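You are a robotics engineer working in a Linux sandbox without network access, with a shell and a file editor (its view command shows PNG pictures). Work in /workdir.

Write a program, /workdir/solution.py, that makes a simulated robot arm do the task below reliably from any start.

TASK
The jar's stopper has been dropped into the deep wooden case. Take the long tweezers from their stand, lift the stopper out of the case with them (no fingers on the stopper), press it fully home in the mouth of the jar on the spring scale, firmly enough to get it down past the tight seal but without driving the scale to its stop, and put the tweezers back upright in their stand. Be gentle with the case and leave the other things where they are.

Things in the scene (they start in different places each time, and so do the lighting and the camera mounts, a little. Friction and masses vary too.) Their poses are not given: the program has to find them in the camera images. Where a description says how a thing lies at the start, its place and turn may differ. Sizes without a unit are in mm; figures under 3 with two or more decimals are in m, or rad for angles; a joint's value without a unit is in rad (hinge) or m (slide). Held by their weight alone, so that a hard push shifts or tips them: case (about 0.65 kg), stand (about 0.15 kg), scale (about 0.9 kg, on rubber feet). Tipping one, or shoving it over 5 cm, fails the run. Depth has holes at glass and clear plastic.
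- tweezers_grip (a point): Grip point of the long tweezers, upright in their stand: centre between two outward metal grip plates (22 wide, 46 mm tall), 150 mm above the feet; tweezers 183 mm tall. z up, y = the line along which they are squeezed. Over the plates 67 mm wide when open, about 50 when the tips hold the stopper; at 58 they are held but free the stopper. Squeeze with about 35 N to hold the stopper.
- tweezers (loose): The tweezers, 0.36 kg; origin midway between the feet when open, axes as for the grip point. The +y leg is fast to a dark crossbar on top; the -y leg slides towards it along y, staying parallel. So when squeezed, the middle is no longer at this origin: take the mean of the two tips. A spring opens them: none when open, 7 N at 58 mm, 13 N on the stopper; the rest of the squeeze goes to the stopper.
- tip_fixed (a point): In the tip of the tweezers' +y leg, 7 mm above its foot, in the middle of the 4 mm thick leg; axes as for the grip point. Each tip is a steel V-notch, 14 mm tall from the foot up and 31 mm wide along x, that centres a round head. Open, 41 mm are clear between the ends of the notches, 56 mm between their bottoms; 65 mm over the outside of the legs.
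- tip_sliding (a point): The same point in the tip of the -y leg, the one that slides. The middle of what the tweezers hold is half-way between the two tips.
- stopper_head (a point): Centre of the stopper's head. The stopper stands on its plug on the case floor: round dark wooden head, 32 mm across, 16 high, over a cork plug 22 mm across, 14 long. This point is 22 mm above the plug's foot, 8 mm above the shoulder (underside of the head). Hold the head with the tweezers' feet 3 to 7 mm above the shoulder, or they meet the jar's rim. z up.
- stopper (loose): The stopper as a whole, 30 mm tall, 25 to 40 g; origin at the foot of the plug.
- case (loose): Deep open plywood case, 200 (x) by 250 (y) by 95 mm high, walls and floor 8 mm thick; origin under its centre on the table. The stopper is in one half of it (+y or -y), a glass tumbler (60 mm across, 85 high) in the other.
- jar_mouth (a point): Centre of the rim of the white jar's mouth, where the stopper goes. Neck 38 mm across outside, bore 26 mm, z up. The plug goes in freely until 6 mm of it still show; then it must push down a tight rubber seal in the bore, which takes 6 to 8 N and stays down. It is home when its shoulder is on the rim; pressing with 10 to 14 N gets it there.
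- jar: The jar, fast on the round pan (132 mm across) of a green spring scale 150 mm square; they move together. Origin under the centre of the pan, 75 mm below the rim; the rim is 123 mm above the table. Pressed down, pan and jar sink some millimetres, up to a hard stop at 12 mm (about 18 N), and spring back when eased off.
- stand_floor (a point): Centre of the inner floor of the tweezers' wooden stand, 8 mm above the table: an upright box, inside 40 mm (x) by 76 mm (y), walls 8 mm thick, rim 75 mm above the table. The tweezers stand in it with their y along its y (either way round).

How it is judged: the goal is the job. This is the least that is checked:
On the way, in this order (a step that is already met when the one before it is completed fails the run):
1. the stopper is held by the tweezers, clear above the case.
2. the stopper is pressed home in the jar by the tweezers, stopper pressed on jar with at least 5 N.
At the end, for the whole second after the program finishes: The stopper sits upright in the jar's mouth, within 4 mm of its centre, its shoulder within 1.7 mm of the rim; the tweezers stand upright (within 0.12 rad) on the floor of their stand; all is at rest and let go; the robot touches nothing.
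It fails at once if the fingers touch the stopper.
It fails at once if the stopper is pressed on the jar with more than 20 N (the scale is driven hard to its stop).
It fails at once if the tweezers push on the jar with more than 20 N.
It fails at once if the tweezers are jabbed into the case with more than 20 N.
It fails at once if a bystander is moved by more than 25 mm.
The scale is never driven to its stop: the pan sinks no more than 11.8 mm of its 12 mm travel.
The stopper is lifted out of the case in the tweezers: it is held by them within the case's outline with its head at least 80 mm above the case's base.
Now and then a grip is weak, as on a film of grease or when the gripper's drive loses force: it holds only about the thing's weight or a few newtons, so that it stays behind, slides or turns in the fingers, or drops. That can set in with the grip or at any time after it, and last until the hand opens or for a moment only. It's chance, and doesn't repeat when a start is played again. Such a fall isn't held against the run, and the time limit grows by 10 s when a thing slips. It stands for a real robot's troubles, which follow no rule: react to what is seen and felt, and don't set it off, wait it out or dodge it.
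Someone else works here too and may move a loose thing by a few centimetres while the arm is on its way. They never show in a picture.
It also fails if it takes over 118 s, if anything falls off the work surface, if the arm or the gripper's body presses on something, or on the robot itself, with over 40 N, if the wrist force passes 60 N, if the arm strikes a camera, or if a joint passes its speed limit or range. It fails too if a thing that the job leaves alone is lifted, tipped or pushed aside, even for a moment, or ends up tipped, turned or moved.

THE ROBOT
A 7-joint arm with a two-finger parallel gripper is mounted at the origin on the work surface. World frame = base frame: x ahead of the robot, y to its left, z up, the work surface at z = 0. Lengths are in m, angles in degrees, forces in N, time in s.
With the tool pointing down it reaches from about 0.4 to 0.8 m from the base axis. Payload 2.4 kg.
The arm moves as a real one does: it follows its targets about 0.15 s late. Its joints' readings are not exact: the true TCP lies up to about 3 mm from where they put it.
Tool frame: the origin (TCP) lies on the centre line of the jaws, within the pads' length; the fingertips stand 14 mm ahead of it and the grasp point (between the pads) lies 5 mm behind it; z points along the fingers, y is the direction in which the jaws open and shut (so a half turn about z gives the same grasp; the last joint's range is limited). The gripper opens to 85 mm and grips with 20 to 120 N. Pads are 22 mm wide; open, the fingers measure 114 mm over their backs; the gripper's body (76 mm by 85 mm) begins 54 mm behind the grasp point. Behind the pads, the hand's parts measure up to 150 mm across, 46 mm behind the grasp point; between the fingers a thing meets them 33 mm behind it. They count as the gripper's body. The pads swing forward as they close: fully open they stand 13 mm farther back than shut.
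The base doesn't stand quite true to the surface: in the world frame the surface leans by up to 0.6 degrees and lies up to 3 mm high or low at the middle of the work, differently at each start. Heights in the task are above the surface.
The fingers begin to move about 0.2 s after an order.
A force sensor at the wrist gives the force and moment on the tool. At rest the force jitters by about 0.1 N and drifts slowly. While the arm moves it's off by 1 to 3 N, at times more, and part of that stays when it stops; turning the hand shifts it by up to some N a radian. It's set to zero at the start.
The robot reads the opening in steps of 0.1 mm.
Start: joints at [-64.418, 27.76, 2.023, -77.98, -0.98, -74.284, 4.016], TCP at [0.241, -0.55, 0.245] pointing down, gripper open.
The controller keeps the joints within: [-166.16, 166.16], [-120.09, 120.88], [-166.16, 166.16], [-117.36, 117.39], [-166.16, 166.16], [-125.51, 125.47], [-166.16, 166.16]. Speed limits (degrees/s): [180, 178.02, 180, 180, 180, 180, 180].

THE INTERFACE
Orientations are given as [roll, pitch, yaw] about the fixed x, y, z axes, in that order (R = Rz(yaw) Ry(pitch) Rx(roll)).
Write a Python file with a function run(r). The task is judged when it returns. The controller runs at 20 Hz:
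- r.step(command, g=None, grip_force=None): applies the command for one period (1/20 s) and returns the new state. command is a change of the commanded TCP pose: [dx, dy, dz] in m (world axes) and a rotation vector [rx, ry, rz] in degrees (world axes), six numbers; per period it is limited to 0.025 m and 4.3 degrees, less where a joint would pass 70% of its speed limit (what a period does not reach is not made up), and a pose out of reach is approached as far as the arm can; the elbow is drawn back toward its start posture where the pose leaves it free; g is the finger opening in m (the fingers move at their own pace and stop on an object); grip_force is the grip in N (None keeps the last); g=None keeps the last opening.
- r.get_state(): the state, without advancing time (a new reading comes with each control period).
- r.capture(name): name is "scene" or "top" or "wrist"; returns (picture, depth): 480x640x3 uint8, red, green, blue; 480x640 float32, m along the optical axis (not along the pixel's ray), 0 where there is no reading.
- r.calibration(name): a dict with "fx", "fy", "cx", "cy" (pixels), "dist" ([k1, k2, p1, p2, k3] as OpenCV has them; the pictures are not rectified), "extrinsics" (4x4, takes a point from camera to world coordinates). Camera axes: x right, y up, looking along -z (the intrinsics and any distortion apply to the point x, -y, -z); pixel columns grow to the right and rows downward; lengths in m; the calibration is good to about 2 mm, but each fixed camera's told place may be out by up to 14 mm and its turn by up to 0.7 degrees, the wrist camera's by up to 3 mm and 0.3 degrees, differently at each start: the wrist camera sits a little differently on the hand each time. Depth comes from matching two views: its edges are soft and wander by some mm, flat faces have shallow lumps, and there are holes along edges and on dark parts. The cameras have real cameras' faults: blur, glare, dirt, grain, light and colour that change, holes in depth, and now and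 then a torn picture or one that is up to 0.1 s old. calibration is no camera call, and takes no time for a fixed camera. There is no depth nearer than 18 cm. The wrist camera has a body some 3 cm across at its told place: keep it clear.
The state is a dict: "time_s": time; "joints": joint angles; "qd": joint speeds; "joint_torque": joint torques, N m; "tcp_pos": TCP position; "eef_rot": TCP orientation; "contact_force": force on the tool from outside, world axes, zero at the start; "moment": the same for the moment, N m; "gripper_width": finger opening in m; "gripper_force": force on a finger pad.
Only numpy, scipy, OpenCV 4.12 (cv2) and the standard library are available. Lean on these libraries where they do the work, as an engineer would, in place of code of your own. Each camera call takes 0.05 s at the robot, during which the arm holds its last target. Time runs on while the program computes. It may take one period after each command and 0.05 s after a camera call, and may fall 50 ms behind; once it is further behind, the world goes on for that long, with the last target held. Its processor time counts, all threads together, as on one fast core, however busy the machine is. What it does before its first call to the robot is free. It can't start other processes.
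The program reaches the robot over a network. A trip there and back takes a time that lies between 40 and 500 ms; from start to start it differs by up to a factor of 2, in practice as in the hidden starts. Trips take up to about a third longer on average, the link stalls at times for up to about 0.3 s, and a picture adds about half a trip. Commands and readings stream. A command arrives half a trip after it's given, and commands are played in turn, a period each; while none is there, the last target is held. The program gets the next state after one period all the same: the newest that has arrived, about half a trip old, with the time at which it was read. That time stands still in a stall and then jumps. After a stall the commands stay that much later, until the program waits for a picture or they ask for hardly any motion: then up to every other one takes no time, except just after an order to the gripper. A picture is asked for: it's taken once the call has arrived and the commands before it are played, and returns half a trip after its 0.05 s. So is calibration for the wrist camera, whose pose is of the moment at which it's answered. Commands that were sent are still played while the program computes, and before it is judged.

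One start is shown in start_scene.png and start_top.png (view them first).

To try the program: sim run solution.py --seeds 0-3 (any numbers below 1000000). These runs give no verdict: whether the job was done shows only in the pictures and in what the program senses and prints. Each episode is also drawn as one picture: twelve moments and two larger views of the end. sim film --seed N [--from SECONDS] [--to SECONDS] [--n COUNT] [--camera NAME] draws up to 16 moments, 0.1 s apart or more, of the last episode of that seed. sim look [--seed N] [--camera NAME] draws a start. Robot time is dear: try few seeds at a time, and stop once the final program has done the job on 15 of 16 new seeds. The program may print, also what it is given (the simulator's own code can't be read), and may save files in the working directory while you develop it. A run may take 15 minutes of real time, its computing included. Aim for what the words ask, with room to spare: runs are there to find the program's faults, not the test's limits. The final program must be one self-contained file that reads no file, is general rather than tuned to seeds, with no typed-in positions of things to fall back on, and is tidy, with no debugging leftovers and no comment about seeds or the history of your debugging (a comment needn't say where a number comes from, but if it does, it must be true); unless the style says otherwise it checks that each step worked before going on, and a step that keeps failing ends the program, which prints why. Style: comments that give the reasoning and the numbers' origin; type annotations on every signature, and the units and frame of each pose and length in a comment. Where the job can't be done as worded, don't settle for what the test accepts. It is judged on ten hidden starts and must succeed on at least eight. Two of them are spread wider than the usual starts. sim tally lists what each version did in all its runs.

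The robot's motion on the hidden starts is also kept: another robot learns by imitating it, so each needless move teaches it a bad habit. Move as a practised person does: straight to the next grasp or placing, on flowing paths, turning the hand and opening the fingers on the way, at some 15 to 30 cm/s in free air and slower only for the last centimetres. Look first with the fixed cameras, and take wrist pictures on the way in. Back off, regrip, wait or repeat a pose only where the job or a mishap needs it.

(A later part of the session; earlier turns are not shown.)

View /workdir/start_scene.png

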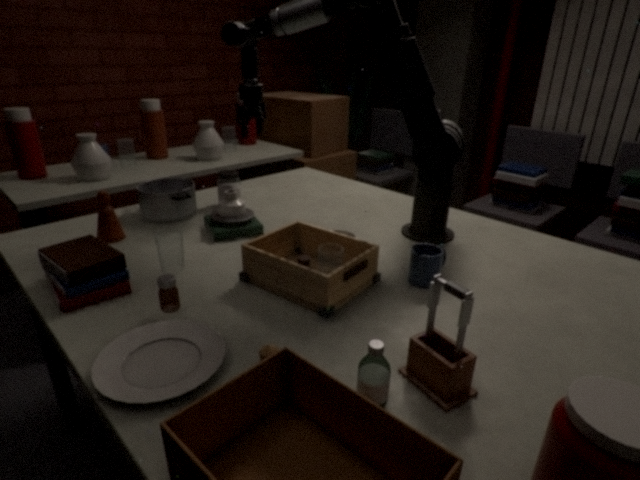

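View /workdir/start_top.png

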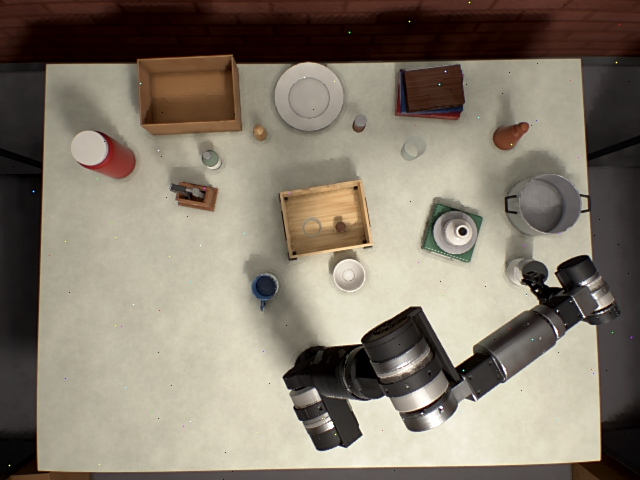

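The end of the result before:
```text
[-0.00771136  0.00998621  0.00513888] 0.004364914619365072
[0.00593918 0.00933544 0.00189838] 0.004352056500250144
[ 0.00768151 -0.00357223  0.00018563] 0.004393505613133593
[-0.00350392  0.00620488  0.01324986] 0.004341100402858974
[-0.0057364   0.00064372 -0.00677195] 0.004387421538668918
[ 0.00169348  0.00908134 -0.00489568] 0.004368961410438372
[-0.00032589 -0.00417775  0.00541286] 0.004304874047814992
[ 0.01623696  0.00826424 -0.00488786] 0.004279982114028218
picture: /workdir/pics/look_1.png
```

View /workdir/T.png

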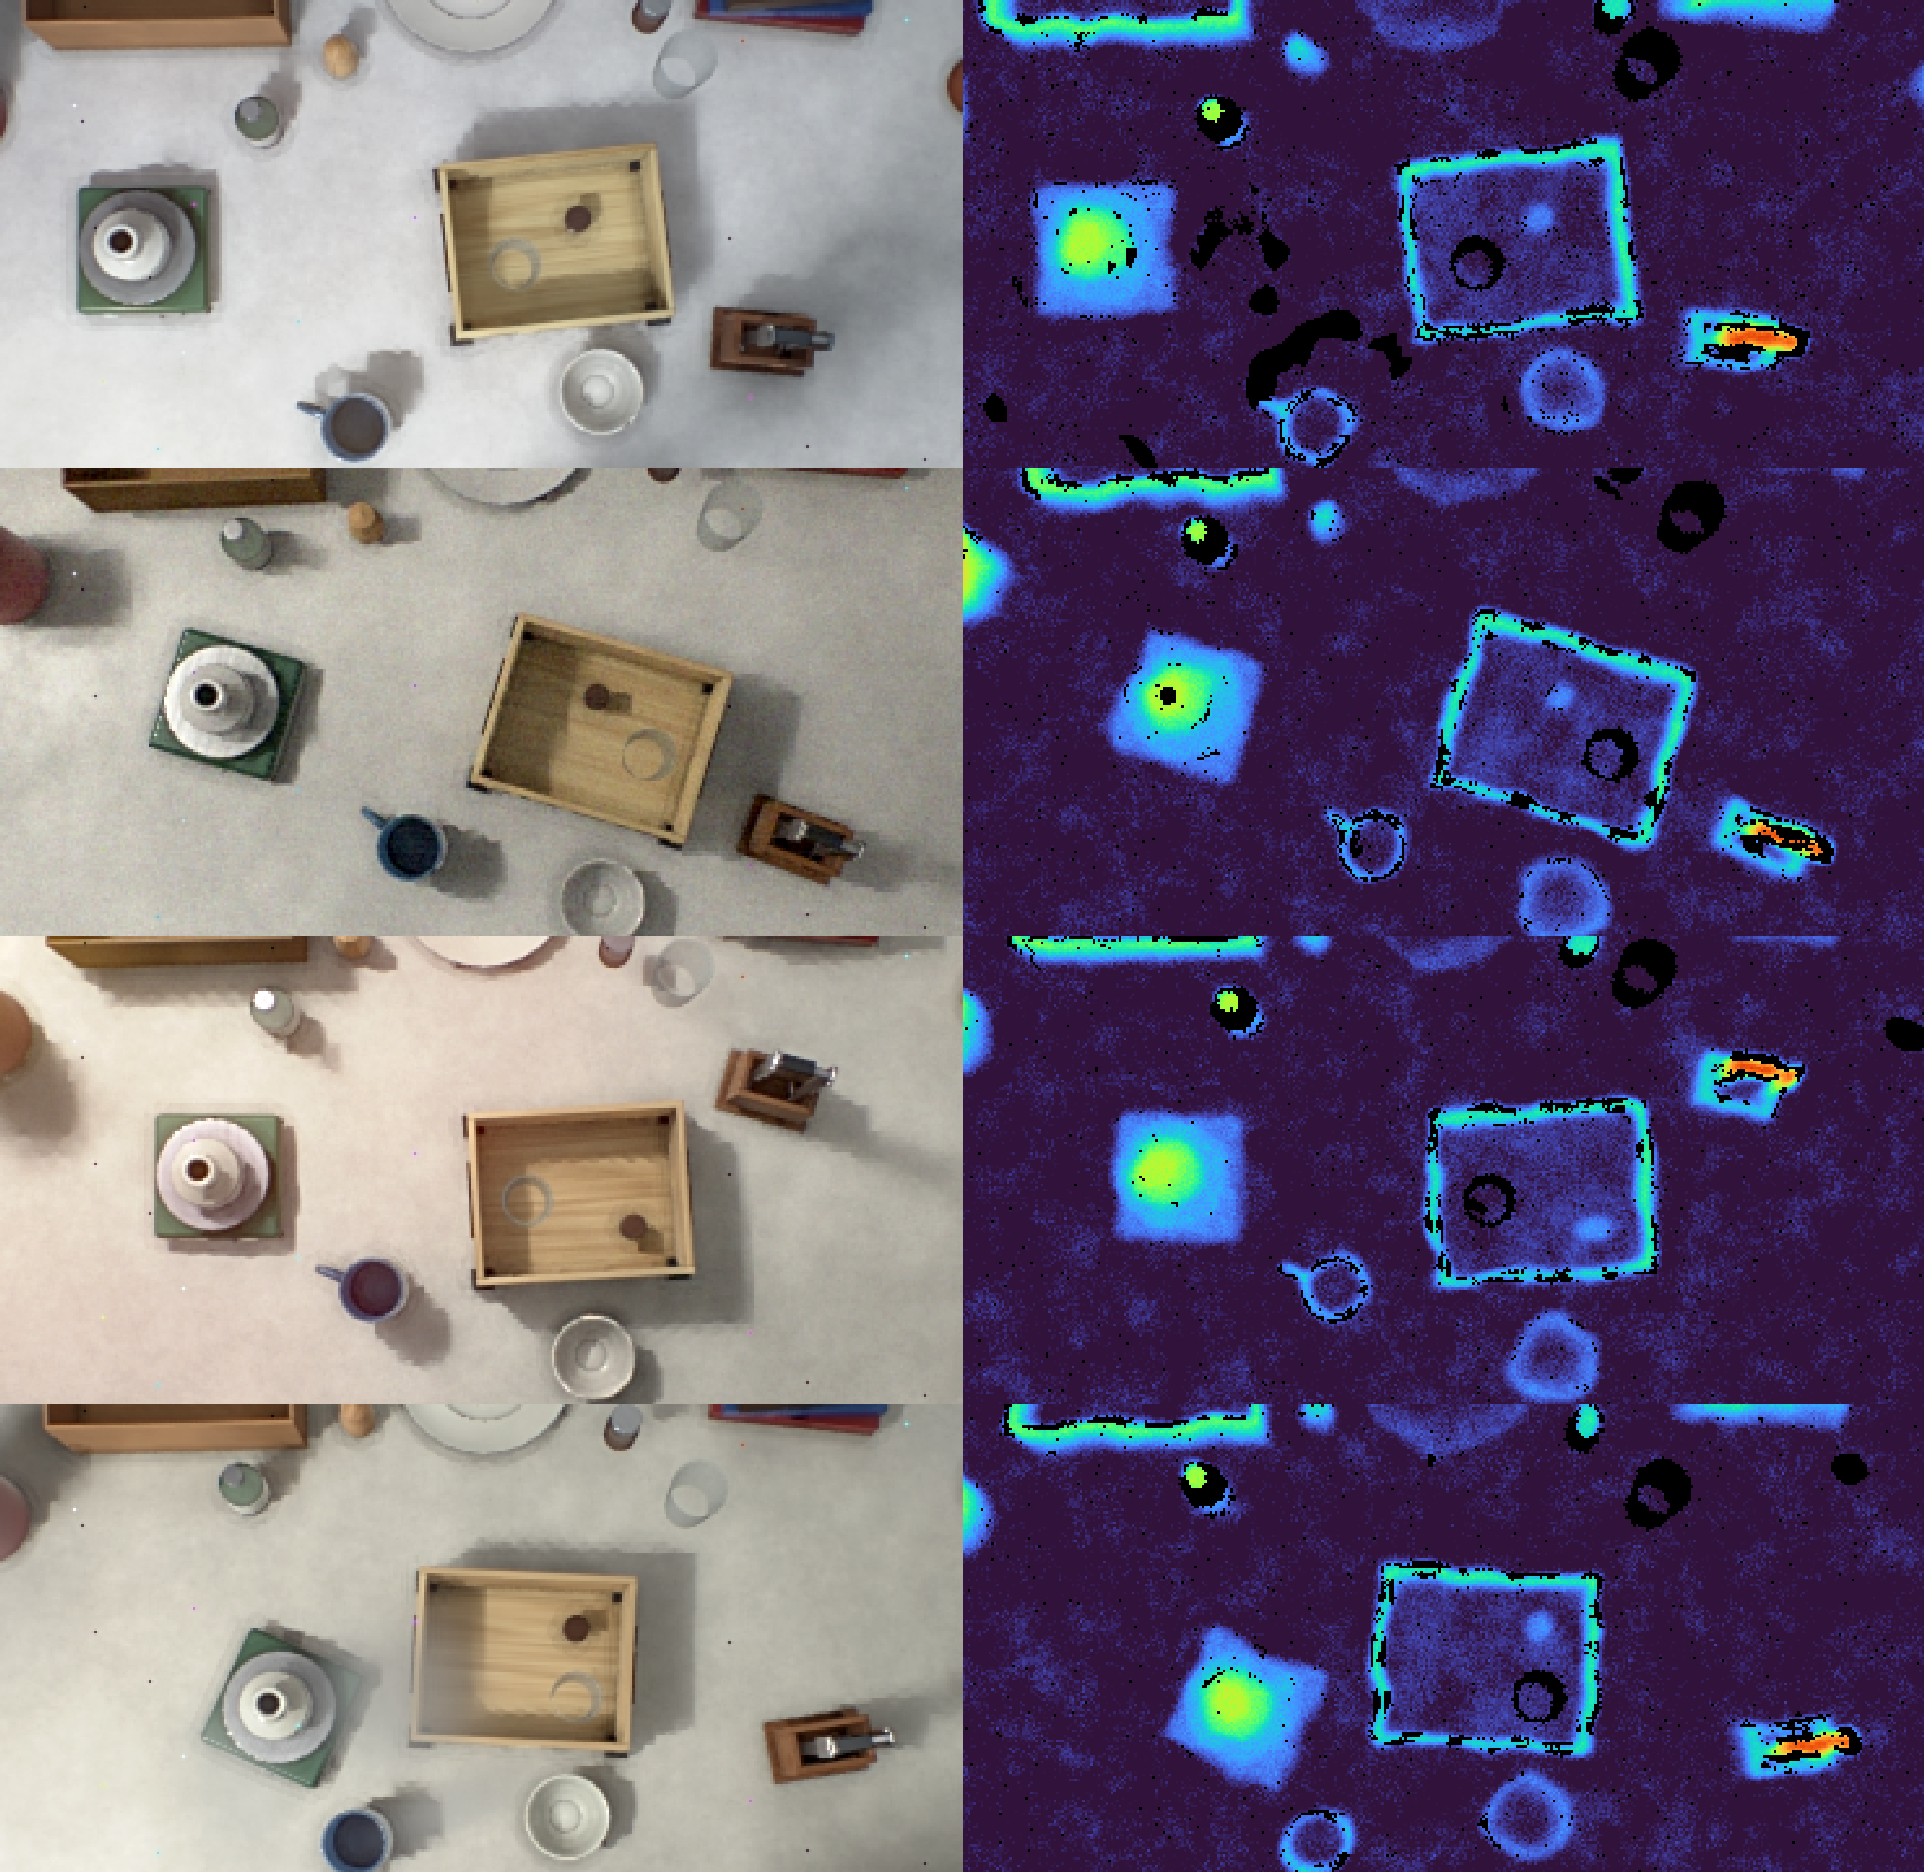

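```bash
cd /workdir; cat > lib0.py <<'E'
import numpy as np, cv2
from scipy.spatial.transform import Rotation as Rot
def rays(c,uv):
    K=np.array([[c['fx'],0,c['cx']],[0,c['fy'],c['cy']],[0,0,1]])
    n=cv2.undistortPoints(np.asarray(uv,float).reshape(-1,1,2),K,np.asarray(c['dist'])).reshape(-1,2)
    return np.c_[n[:,0],-n[:,1],-np.ones(len(n))]
def cloud(d,c):
    u,v=np.meshgrid(np.arange(640.),np.arange(480.))
    p=rays(c,np.stack([u,v],-1)).reshape(480,640,3)*d[...,None];E=c['extrinsics']
    return p@E[:3,:3].T+E[:3,3]
CELL=.004;X0,Y0=.1,-.7;NX,NY=210,350
def hmap(im,d,c):
    P=cloud(d,c);m=(d>0)&(abs(P[...,2])<.04)&(P[...,0]>.1)&(P[...,0]<.85)&(abs(P[...,1])<.6)
    Q=P[m][::7]
    for t in (.02,.01,.006):
        w=np.linalg.lstsq(np.c_[Q[:,:2],np.ones(len(Q))],Q[:,2],rcond=None)[0];res=Q[:,2]-Q[:,:2]@w[:2]-w[2];Q=Q[abs(res)<t]
    P=P[d>0];h=P[:,2]-P[:,:2]@w[:2]-w[2]
    i=np.round((P[:,0]-X0)/CELL).astype(int);j=np.round((P[:,1]-Y0)/CELL).astype(int)
    k=(i>=0)&(i<NX)&(j>=0)&(j<NY)
    H=np.full((NX,NY),-1,np.float32);np.maximum.at(H,(i[k],j[k]),h[k])
    return H
def match(H,model,half,angles):
    # model(x,y)->list of (mask, lo, hi): share of valid cells within band
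    g=np.arange(-round(half/CELL),round(half/CELL)+1)*CELL;gx,gy=np.meshgrid(g,g,indexing='ij')
    valid=(H>-.5)
    best=np.full(H.shape,-9,np.float32);ang=np.zeros(H.shape)
    for a in angles:
        x=gx*np.cos(a)+gy*np.sin(a);y=-gx*np.sin(a)+gy*np.cos(a)
        s=np.ones(H.shape,np.float32)
        for m,lo,hi in model(x,y):
            B=np.where(valid,(H>lo)&(H<hi),.4).astype(np.float32)
            s*=cv2.filter2D(B,-1,(m/m.sum()).astype(np.float32),borderType=cv2.BORDER_CONSTANT)
        k=s>best;best[k]=s[k];ang[k]=a
    i,j=np.unravel_index(best.argmax(),H.shape)
    b2=best.copy();b2[max(i-20,0):i+20,max(j-20,0):j+20]=0
    return np.array([X0+i*CELL,Y0+j*CELL]),ang[i,j],best[i,j],b2.max()
def m_case(x,y):
    e=np.maximum(abs(x)-.096,abs(y)-.121);rim=abs(e)<.005
    return [(rim&(abs(x)>.09),.04,.11),(rim&(abs(y)>.115),.04,.11),((e<-.02)&(e>-.04),-.02,.035),((e>.02)&(e<.03),-.02,.035)]
def m_scale(x,y):
    r=np.hypot(x,y)
    return [(r<.02,.09,.14),((r>.052)&(r<.068),.025,.075),((r>.11)&(r<.125),-.02,.025)]
def m_tw(x,y):
    e=np.maximum(abs(x)-.028,abs(y)-.046)
    return [((abs(x)<.005)&(abs(y)<.03),.14,.22),((e>-.008)&(e<0),.03,.11),((e>.02)&(e<.035),-.02,.03)]
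def survey(im,d,c):
    H=hmap(im,d,c);A=np.radians(np.arange(-90,90,5))
    return match(H,m_case,.2,A),match(H,m_scale,.13,[0]),match(H,m_tw,.1,A)
if __name__=='__main__':
    import glob,pickle,time
    cv2.setNumThreads(1)
    for f in sorted(glob.glob('d/g_*.pkl')):
        o=pickle.load(open(f,'rb'))
        for k in('top','top2'):
            (im,d),c=o[k];t=time.time()
            print(*["%s %4.0f %.2f/%.2f |"%(p.round(3),np.degrees(a),s,s2) for p,a,s,s2 in survey(im,d,c)],round(time.time()-t,2))
E
python3 lib0.py
```

```text
[ 0.508 -0.064]    5 0.64/0.13 | [0.492 0.416]    0 0.90/0.09 | [ 0.4   -0.312]   -5 0.76/0.18 | 1.11
[ 0.508 -0.064]    5 0.59/0.12 | [0.496 0.412]    0 0.80/0.11 | [ 0.4   -0.312]   -5 0.73/0.20 | 1.15
[ 0.488 -0.092]  -15 0.56/0.09 | [0.516 0.344]    0 0.81/0.08 | [ 0.36 -0.32]  -20 0.57/0.22 | 1.09
[ 0.484 -0.092]  -15 0.61/0.10 | [0.516 0.348]    0 0.90/0.10 | [ 0.36 -0.32]  -20 0.77/0.24 | 1.19
[ 0.472 -0.108]    5 0.57/0.08 | [0.492 0.328]    0 0.95/0.14 | [ 0.604 -0.34 ]  -10 0.60/0.19 | 1.16
[ 0.472 -0.108]    5 0.56/0.09 | [0.488 0.32 ]    0 0.95/0.14 | [ 0.604 -0.34 ]   -5 0.44/0.22 | 1.08
[ 0.496 -0.032]   -5 0.58/0.10 | [0.44  0.252]    0 0.97/0.10 | [ 0.4  -0.38]   10 0.74/0.21 | 1.19
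[ 0.496 -0.032]   -5 0.54/0.09 | [0.44  0.256]    0 0.97/0.09 | [ 0.4  -0.38]    5 0.81/0.19 | 1.18
[0.552 0.12 ]   -5 0.54/0.15 | [0.468 0.428]    0 0.92/0.11 | [ 0.468 -0.364]  -10 0.68/0.19 | 1.16
[0.552 0.116]   -5 0.63/0.16 | [0.468 0.428]    0 0.91/0.16 | [ 0.472 -0.36 ]  -15 0.67/0.19 | 1.11
[0.528 0.084]    5 0.61/0.09 | [ 0.46  -0.284]    0 0.94/0.07 | [0.352 0.292]  -20 0.71/0.24 | 1.09
[0.528 0.084]    5 0.66/0.11 | [ 0.464 -0.284]    0 0.92/0.09 | [0.352 0.292]  -15 0.63/0.20 | 1.2
[0.512 0.064]  -15 0.58/0.12 | [ 0.496 -0.276]    0 0.97/0.07 | [0.46 0.32]  -10 0.60/0.22 | 1.04
[0.512 0.064]  -15 0.60/0.11 | [ 0.5   -0.276]    0 0.90/0.07 | [0.46  0.324]  -10 0.65/0.20 | 1.07
[0.496 0.104]   -5 0.53/0.12 | [0.492 0.404]    0 0.87/0.13 | [ 0.62  -0.308]   10 0.59/0.20 | 1.21
[0.496 0.104]   -5 0.57/0.11 | [0.492 0.4  ]    0 0.87/0.16 | [ 0.62  -0.308]   15 0.64/0.17 | 1.08
```

```bash
cd /workdir; cat lib0.py | sed '/^if __name__/,$d' > p1.py; cat >> p1.py <<'E'
import pickle,time
def run(r):
    log=[];caps=[]
    s=r.get_state();c=r.calibration('top');im,d=r.capture('top')
    ca,sc,tw=survey(im,d,c)
    st={'p':s['tcp_pos'].copy(),'R':Rot.from_euler('xyz',s['eef_rot'],degrees=True)}
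    def mv(p,yaw,v=.25):
        p=np.array(p);R1=Rot.from_euler('xyz',[np.pi,0,yaw]);p0=st['p'].copy();rv=(R1*st['R'].inv()).as_rotvec(degrees=True)
        n=int(max(np.linalg.norm(p-p0)/v,np.linalg.norm(rv)/50,.6)*20)
        t=np.linspace(0,1,n+1);u=np.diff(t*t*(3-2*t))
        for k in u:
            s=r.step(np.r_[(p-p0)*k,rv*k]);st['p']+=(p-p0)*k;log.append((st['p'].copy(),s))
        st['R']=R1
    def hold(n):
        for i in range(n): s=r.step(np.zeros(6));log.append((st['p'].copy(),s))
    def cap(tag):
        a=r.capture('wrist');s1=r.get_state();c=r.calibration('wrist');s=r.get_state();caps.append((tag,a,c,s1,s));print(tag,s1['time_s'],s['time_s'],(s1['tcp_pos']-st['p']).round(4),(s['tcp_pos']-st['p']).round(4),s['contact_force'].round(1))
    mv([*tw[0],.27],tw[1]);cap('tw0');hold(5);cap('tw')
    mv([*tw[0],.235],tw[1]);hold(5);cap('twlow')
    mv([*ca[0],.30],ca[1]);hold(5);cap('case')
    mv([*sc[0],.33],0);hold(5);cap('jar')
    f="/workdir/d/p1_%d.pkl"%(abs(tw[0][0])*1e3);print(f)
    pickle.dump((log,caps),open(f,'wb'))
E
sim run p1.py --seeds 0,1,3,5 || sim run p1.py --seeds 0-3
```

```text
seed 0: ran (13.17 s, 0.88 s of it while the program computed)
  peaks (forces smoothed over 0.04 s; joint_speed as a share of its limit): {'wrist_N': 0.96, 'joint_speed': 0.31}
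  printed:
    tw0 3.3667 3.725 [0.0003 0.0003 0.0002] [-0.0002 -0.0005  0.0008] [-4.5 -2.  -0.2]
    tw 4.5667 4.9 [ 0.0001 -0.0004  0.0003] [ 0.0001 -0.0003  0.0004] [-4.2 -1.9 -0.2]
    twlow 6.3583 6.7333 [-0.0003  0.      0.    ] [ 0.     -0.0003  0.0003] [-3.9 -1.9 -0. ]
    case 9.0167 9.375 [-0.     -0.0013  0.0003] [ 0.0001 -0.0006  0.0004] [-3.6 -1.2  0. ]
    jar 11.3833 11.7083 [ 0.0005 -0.0012  0.0004] [ 0.0002 -0.0006  0.0004] [-3.9 -1.5 -0.2]
    /workdir/d/p1_400.pkl
seed 1: ran (11.29 s, 0.94 s of it while the program computed)
  peaks (forces smoothed over 0.04 s; joint_speed as a share of its limit): {'wrist_N': 1.05, 'joint_speed': 0.25}
  printed:
    tw0 2.7583 2.9833 [-0.0001 -0.0014  0.0011] [ 0.0002 -0.0005  0.0011] [ 0.7  2.5 -0. ]
    tw 3.6 3.8 [-0.0005 -0.0004  0.0007] [ 0.0001 -0.0002  0.0009] [ 1.1  2.7 -0.2]
    twlow 5.0167 5.225 [-0.0006  0.0001  0.0004] [-0.     -0.0002  0.0008] [1.1 2.6 0.4]
    case 6.9667 7.1583 [-0.0002 -0.0015  0.0009] [ 0.     -0.0008  0.0009] [ 1.   2.9 -0.1]
    jar 9.6917 9.8917 [ 0.0005 -0.0013  0.0014] [ 0.0002 -0.0007  0.0011] [0.9 2.6 0.2]
    /workdir/d/p1_400.pkl
seed 3: ran (13.53 s, 0.87 s of it while the program computed)
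  peaks (forces smoothed over 0.04 s; joint_speed as a share of its limit): {'wrist_N': 1.12, 'joint_speed': 0.27}
  printed:
    tw0 3.5167 3.8583 [0.0003 0.0014 0.0005] [ 0.     -0.0001  0.0006] [-1.1  0.2 -0.4]
    tw 4.7333 5.1 [-0.0002 -0.0006  0.0004] [-0.     -0.0004  0.0004] [-1.   0.2 -0.1]
    twlow 6.5583 6.9 [-0.0004 -0.     -0.0002] [ 0.     -0.0003  0.0003] [-0.7  0.1 -0. ]
    case 8.775 9.1417 [ 0.0001 -0.0011  0.0002] [ 0.0001 -0.0005  0.0001] [-0.9  0.1 -0.5]
    jar 11.7167 12.0583 [ 0.0003 -0.0012  0.0006] [ 0.0001 -0.0005  0.0004] [-1.  -0.  -0.4]
    /workdir/d/p1_604.pkl
seed 5: ran (13.41 s, 0.92 s of it while the program computed)
  peaks (forces smoothed over 0.04 s; joint_speed as a share of its limit): {'wrist_N': 1.09, 'joint_speed': 0.69}
  printed:
    tw0 5.0 5.2333 [-0.0018 -0.0124 -0.0001] [-0.0013 -0.0124  0.0002] [-0.6 -0.8  0.2]
    tw 5.925 6.1417 [-0.0009 -0.0126  0.0001] [-0.0011 -0.0124  0.0001] [-0.5 -0.8  0.1]
    twlow 7.4 7.6167 [-0.0014 -0.0126 -0.    ] [-0.0015 -0.0126 -0.0002] [-0.9 -1.2 -0.1]
    case 9.3833 9.6167 [-0.0016 -0.0111 -0.0005] [-0.0013 -0.0118 -0.0003] [-0.8 -1.5  0.4]
    jar 11.7667 12.0 [-0.0006 -0.0115 -0.0004] [-0.0009 -0.012  -0.0001] [-0.9 -1.3  0. ]
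    /workdir/d/p1_352.pkl
seed 0 drawn, picture: /workdir/pics/film_12_0.png
seed 1 drawn, picture: /workdir/pics/film_12_1.png
seed 3 drawn, picture: /workdir/pics/film_12_3.png
seed 5 drawn, picture: /workdir/pics/film_12_5.png
4 run
```

```bash
cd /workdir; cat > v3.py <<'E'
import pickle,glob,numpy as np,cv2
from lib0 import *
R=[]
for f in sorted(glob.glob('d/p1_*.pkl')):
    log,caps=pickle.load(open(f,'rb'));a=[];b=[]
    for tag,(im,d),c,s1,s in caps:
        T=np.eye(4);T[:3,:3]=Rot.from_euler('xyz',s['eef_rot'],degrees=True).as_matrix();T[:3,3]=s['tcp_pos']
        X=np.linalg.inv(T)@c['extrinsics'];print(tag,X[:3,3].round(5),Rot.from_matrix(X[:3,:3]).as_euler('xyz',degrees=True).round(3))
        if tag in('tw0','twlow'):continue
        h=cloud(d,c)[...,2];v=cv2.applyColorMap(np.clip(h/0.22*255,0,255).astype('u1'),cv2.COLORMAP_TURBO); v[d==0]=0
        a.append(im[:,:,::-1]);b.append(v)
    R+=[np.hstack(a),np.hstack(b)]
cv2.imwrite('T.png',np.vstack(R[:4]))
E
python3 v3.py
```

View /workdir/T.png

```text
tw0 [ 0.07156 -0.00162 -0.13021] [1.63661e+02 2.60000e-02 8.99240e+01]
tw [ 0.07156 -0.00163 -0.13021] [1.63661e+02 2.60000e-02 8.99240e+01]
twlow [ 0.07156 -0.00162 -0.13021] [1.63661e+02 2.60000e-02 8.99240e+01]
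case [ 0.07156 -0.00165 -0.13021] [1.63661e+02 2.50000e-02 8.99230e+01]
jar [ 0.07156 -0.00162 -0.13021] [1.63661e+02 2.60000e-02 8.99240e+01]
tw0 [ 0.07156 -0.00164 -0.13021] [1.63661e+02 2.50000e-02 8.99240e+01]
tw [ 0.07156 -0.00163 -0.13021] [1.63661e+02 2.60000e-02 8.99240e+01]
twlow [ 0.07156 -0.00164 -0.13021] [1.63661e+02 2.60000e-02 8.99240e+01]
case [ 0.07156 -0.00162 -0.13021] [1.63662e+02 2.70000e-02 8.99260e+01]
jar [ 0.07156 -0.00163 -0.13021] [1.63661e+02 2.60000e-02 8.99240e+01]
tw0 [ 0.07156 -0.00163 -0.13021] [1.63661e+02 2.60000e-02 8.99240e+01]
tw [ 0.07156 -0.00163 -0.13021] [1.63661e+02 2.60000e-02 8.99240e+01]
twlow [ 0.07156 -0.00164 -0.13021] [1.63661e+02 2.60000e-02 8.99240e+01]
case [ 0.07156 -0.00163 -0.13021] [1.63661e+02 2.60000e-02 8.99240e+01]
jar [ 0.07156 -0.00162 -0.13022] [1.63662e+02 2.60000e-02 8.99250e+01]
```

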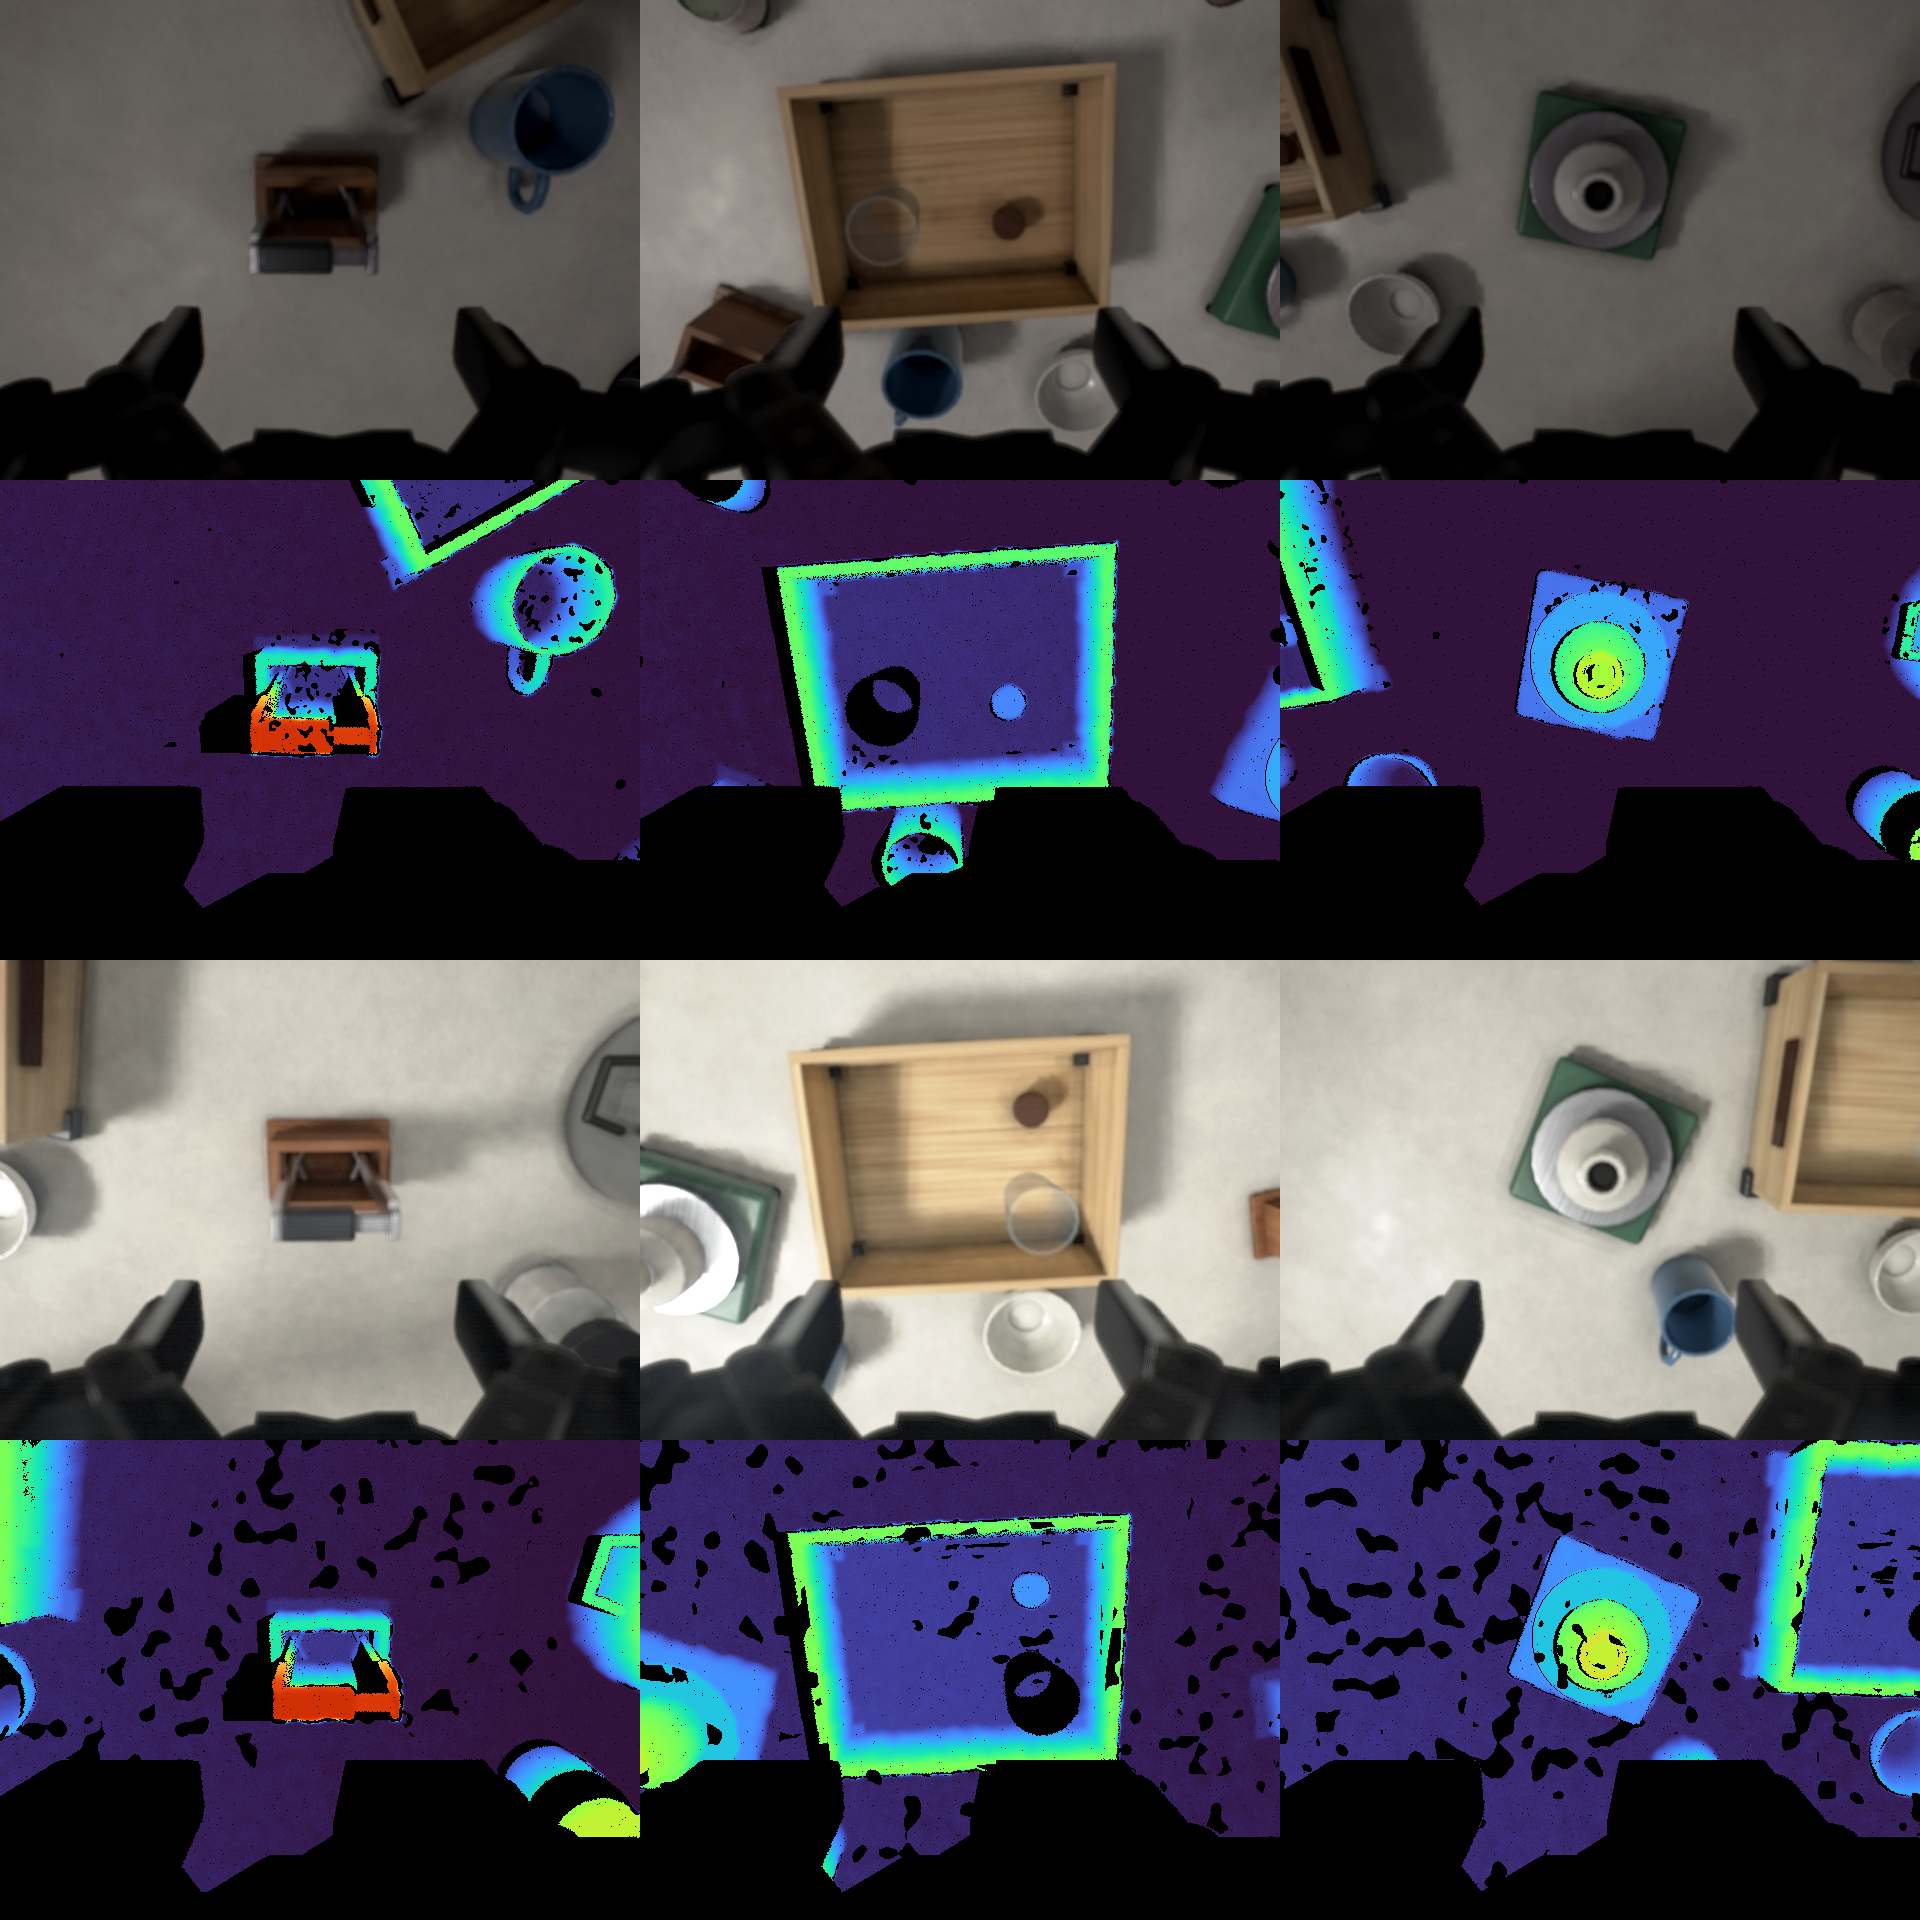

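```bash
cd /workdir; cat > v4.py <<'E'
import pickle,glob,numpy as np,cv2
from lib0 import *
R=[]
for f in sorted(glob.glob('d/p1_*.pkl')):
    log,caps=pickle.load(open(f,'rb'))
    tag,(im,d),c,s1,s=caps[1]
    P=cloud(d,c);Rm=Rot.from_euler('z',s['eef_rot'][2],degrees=True).as_matrix()
    Q=(P[d>0]-[*s['tcp_pos'][:2],0])@Rm
    t=Q[abs(Q[:,2])<.012];print('table',np.median(t[:,2]),t[:,2].std())
    Q=Q[(abs(Q[:,0])<.06)&(abs(Q[:,1])<.07)]
    print('top',np.median(Q[Q[:,2]>.183,2]), 'rim',np.median(Q[(Q[:,2]>.07)&(Q[:,2]<.085),2]))
    Q=Q[np.argsort(Q[:,2])]
    A=np.zeros((480,560,3),'u1');col=cv2.applyColorMap(np.clip(Q[:,2]/.21*255,0,255).astype('u1')[:,None],cv2.COLORMAP_TURBO)[:,0]
    for q,k in zip(Q,col): cv2.circle(A,(int(280-q[1]*4000),int(240-q[0]*4000)),1,k.tolist(),-1)
    B=np.zeros((480,560,3),'u1')
    for q,k in zip(Q,col): cv2.circle(B,(int(280-q[1]*4000),int(470-q[2]*2300)),0,k.tolist(),-1)
    z=cv2.resize(im[140:300,230:430,::-1],None,fx=3,fy=3,interpolation=cv2.INTER_CUBIC);z=np.clip(z*(150/np.percentile(z,70)),0,255).astype('u1')
    R.append(np.hstack([z,A,B]))
cv2.imwrite('T.png',np.vstack(R))
E
python3 v4.py
```

View /workdir/T.png

```text
table 0.0014909190017860507 0.0019353894484265772
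top 0.1914448601941681 rim 0.07565793172842783
table 0.0027804135906467353 0.00219693461930722
top 0.19257801997516327 rim 0.0769324982846516
table 0.001411082634350247 0.0021987803228631655
top 0.19097800705321244 rim 0.07566457401429233
```

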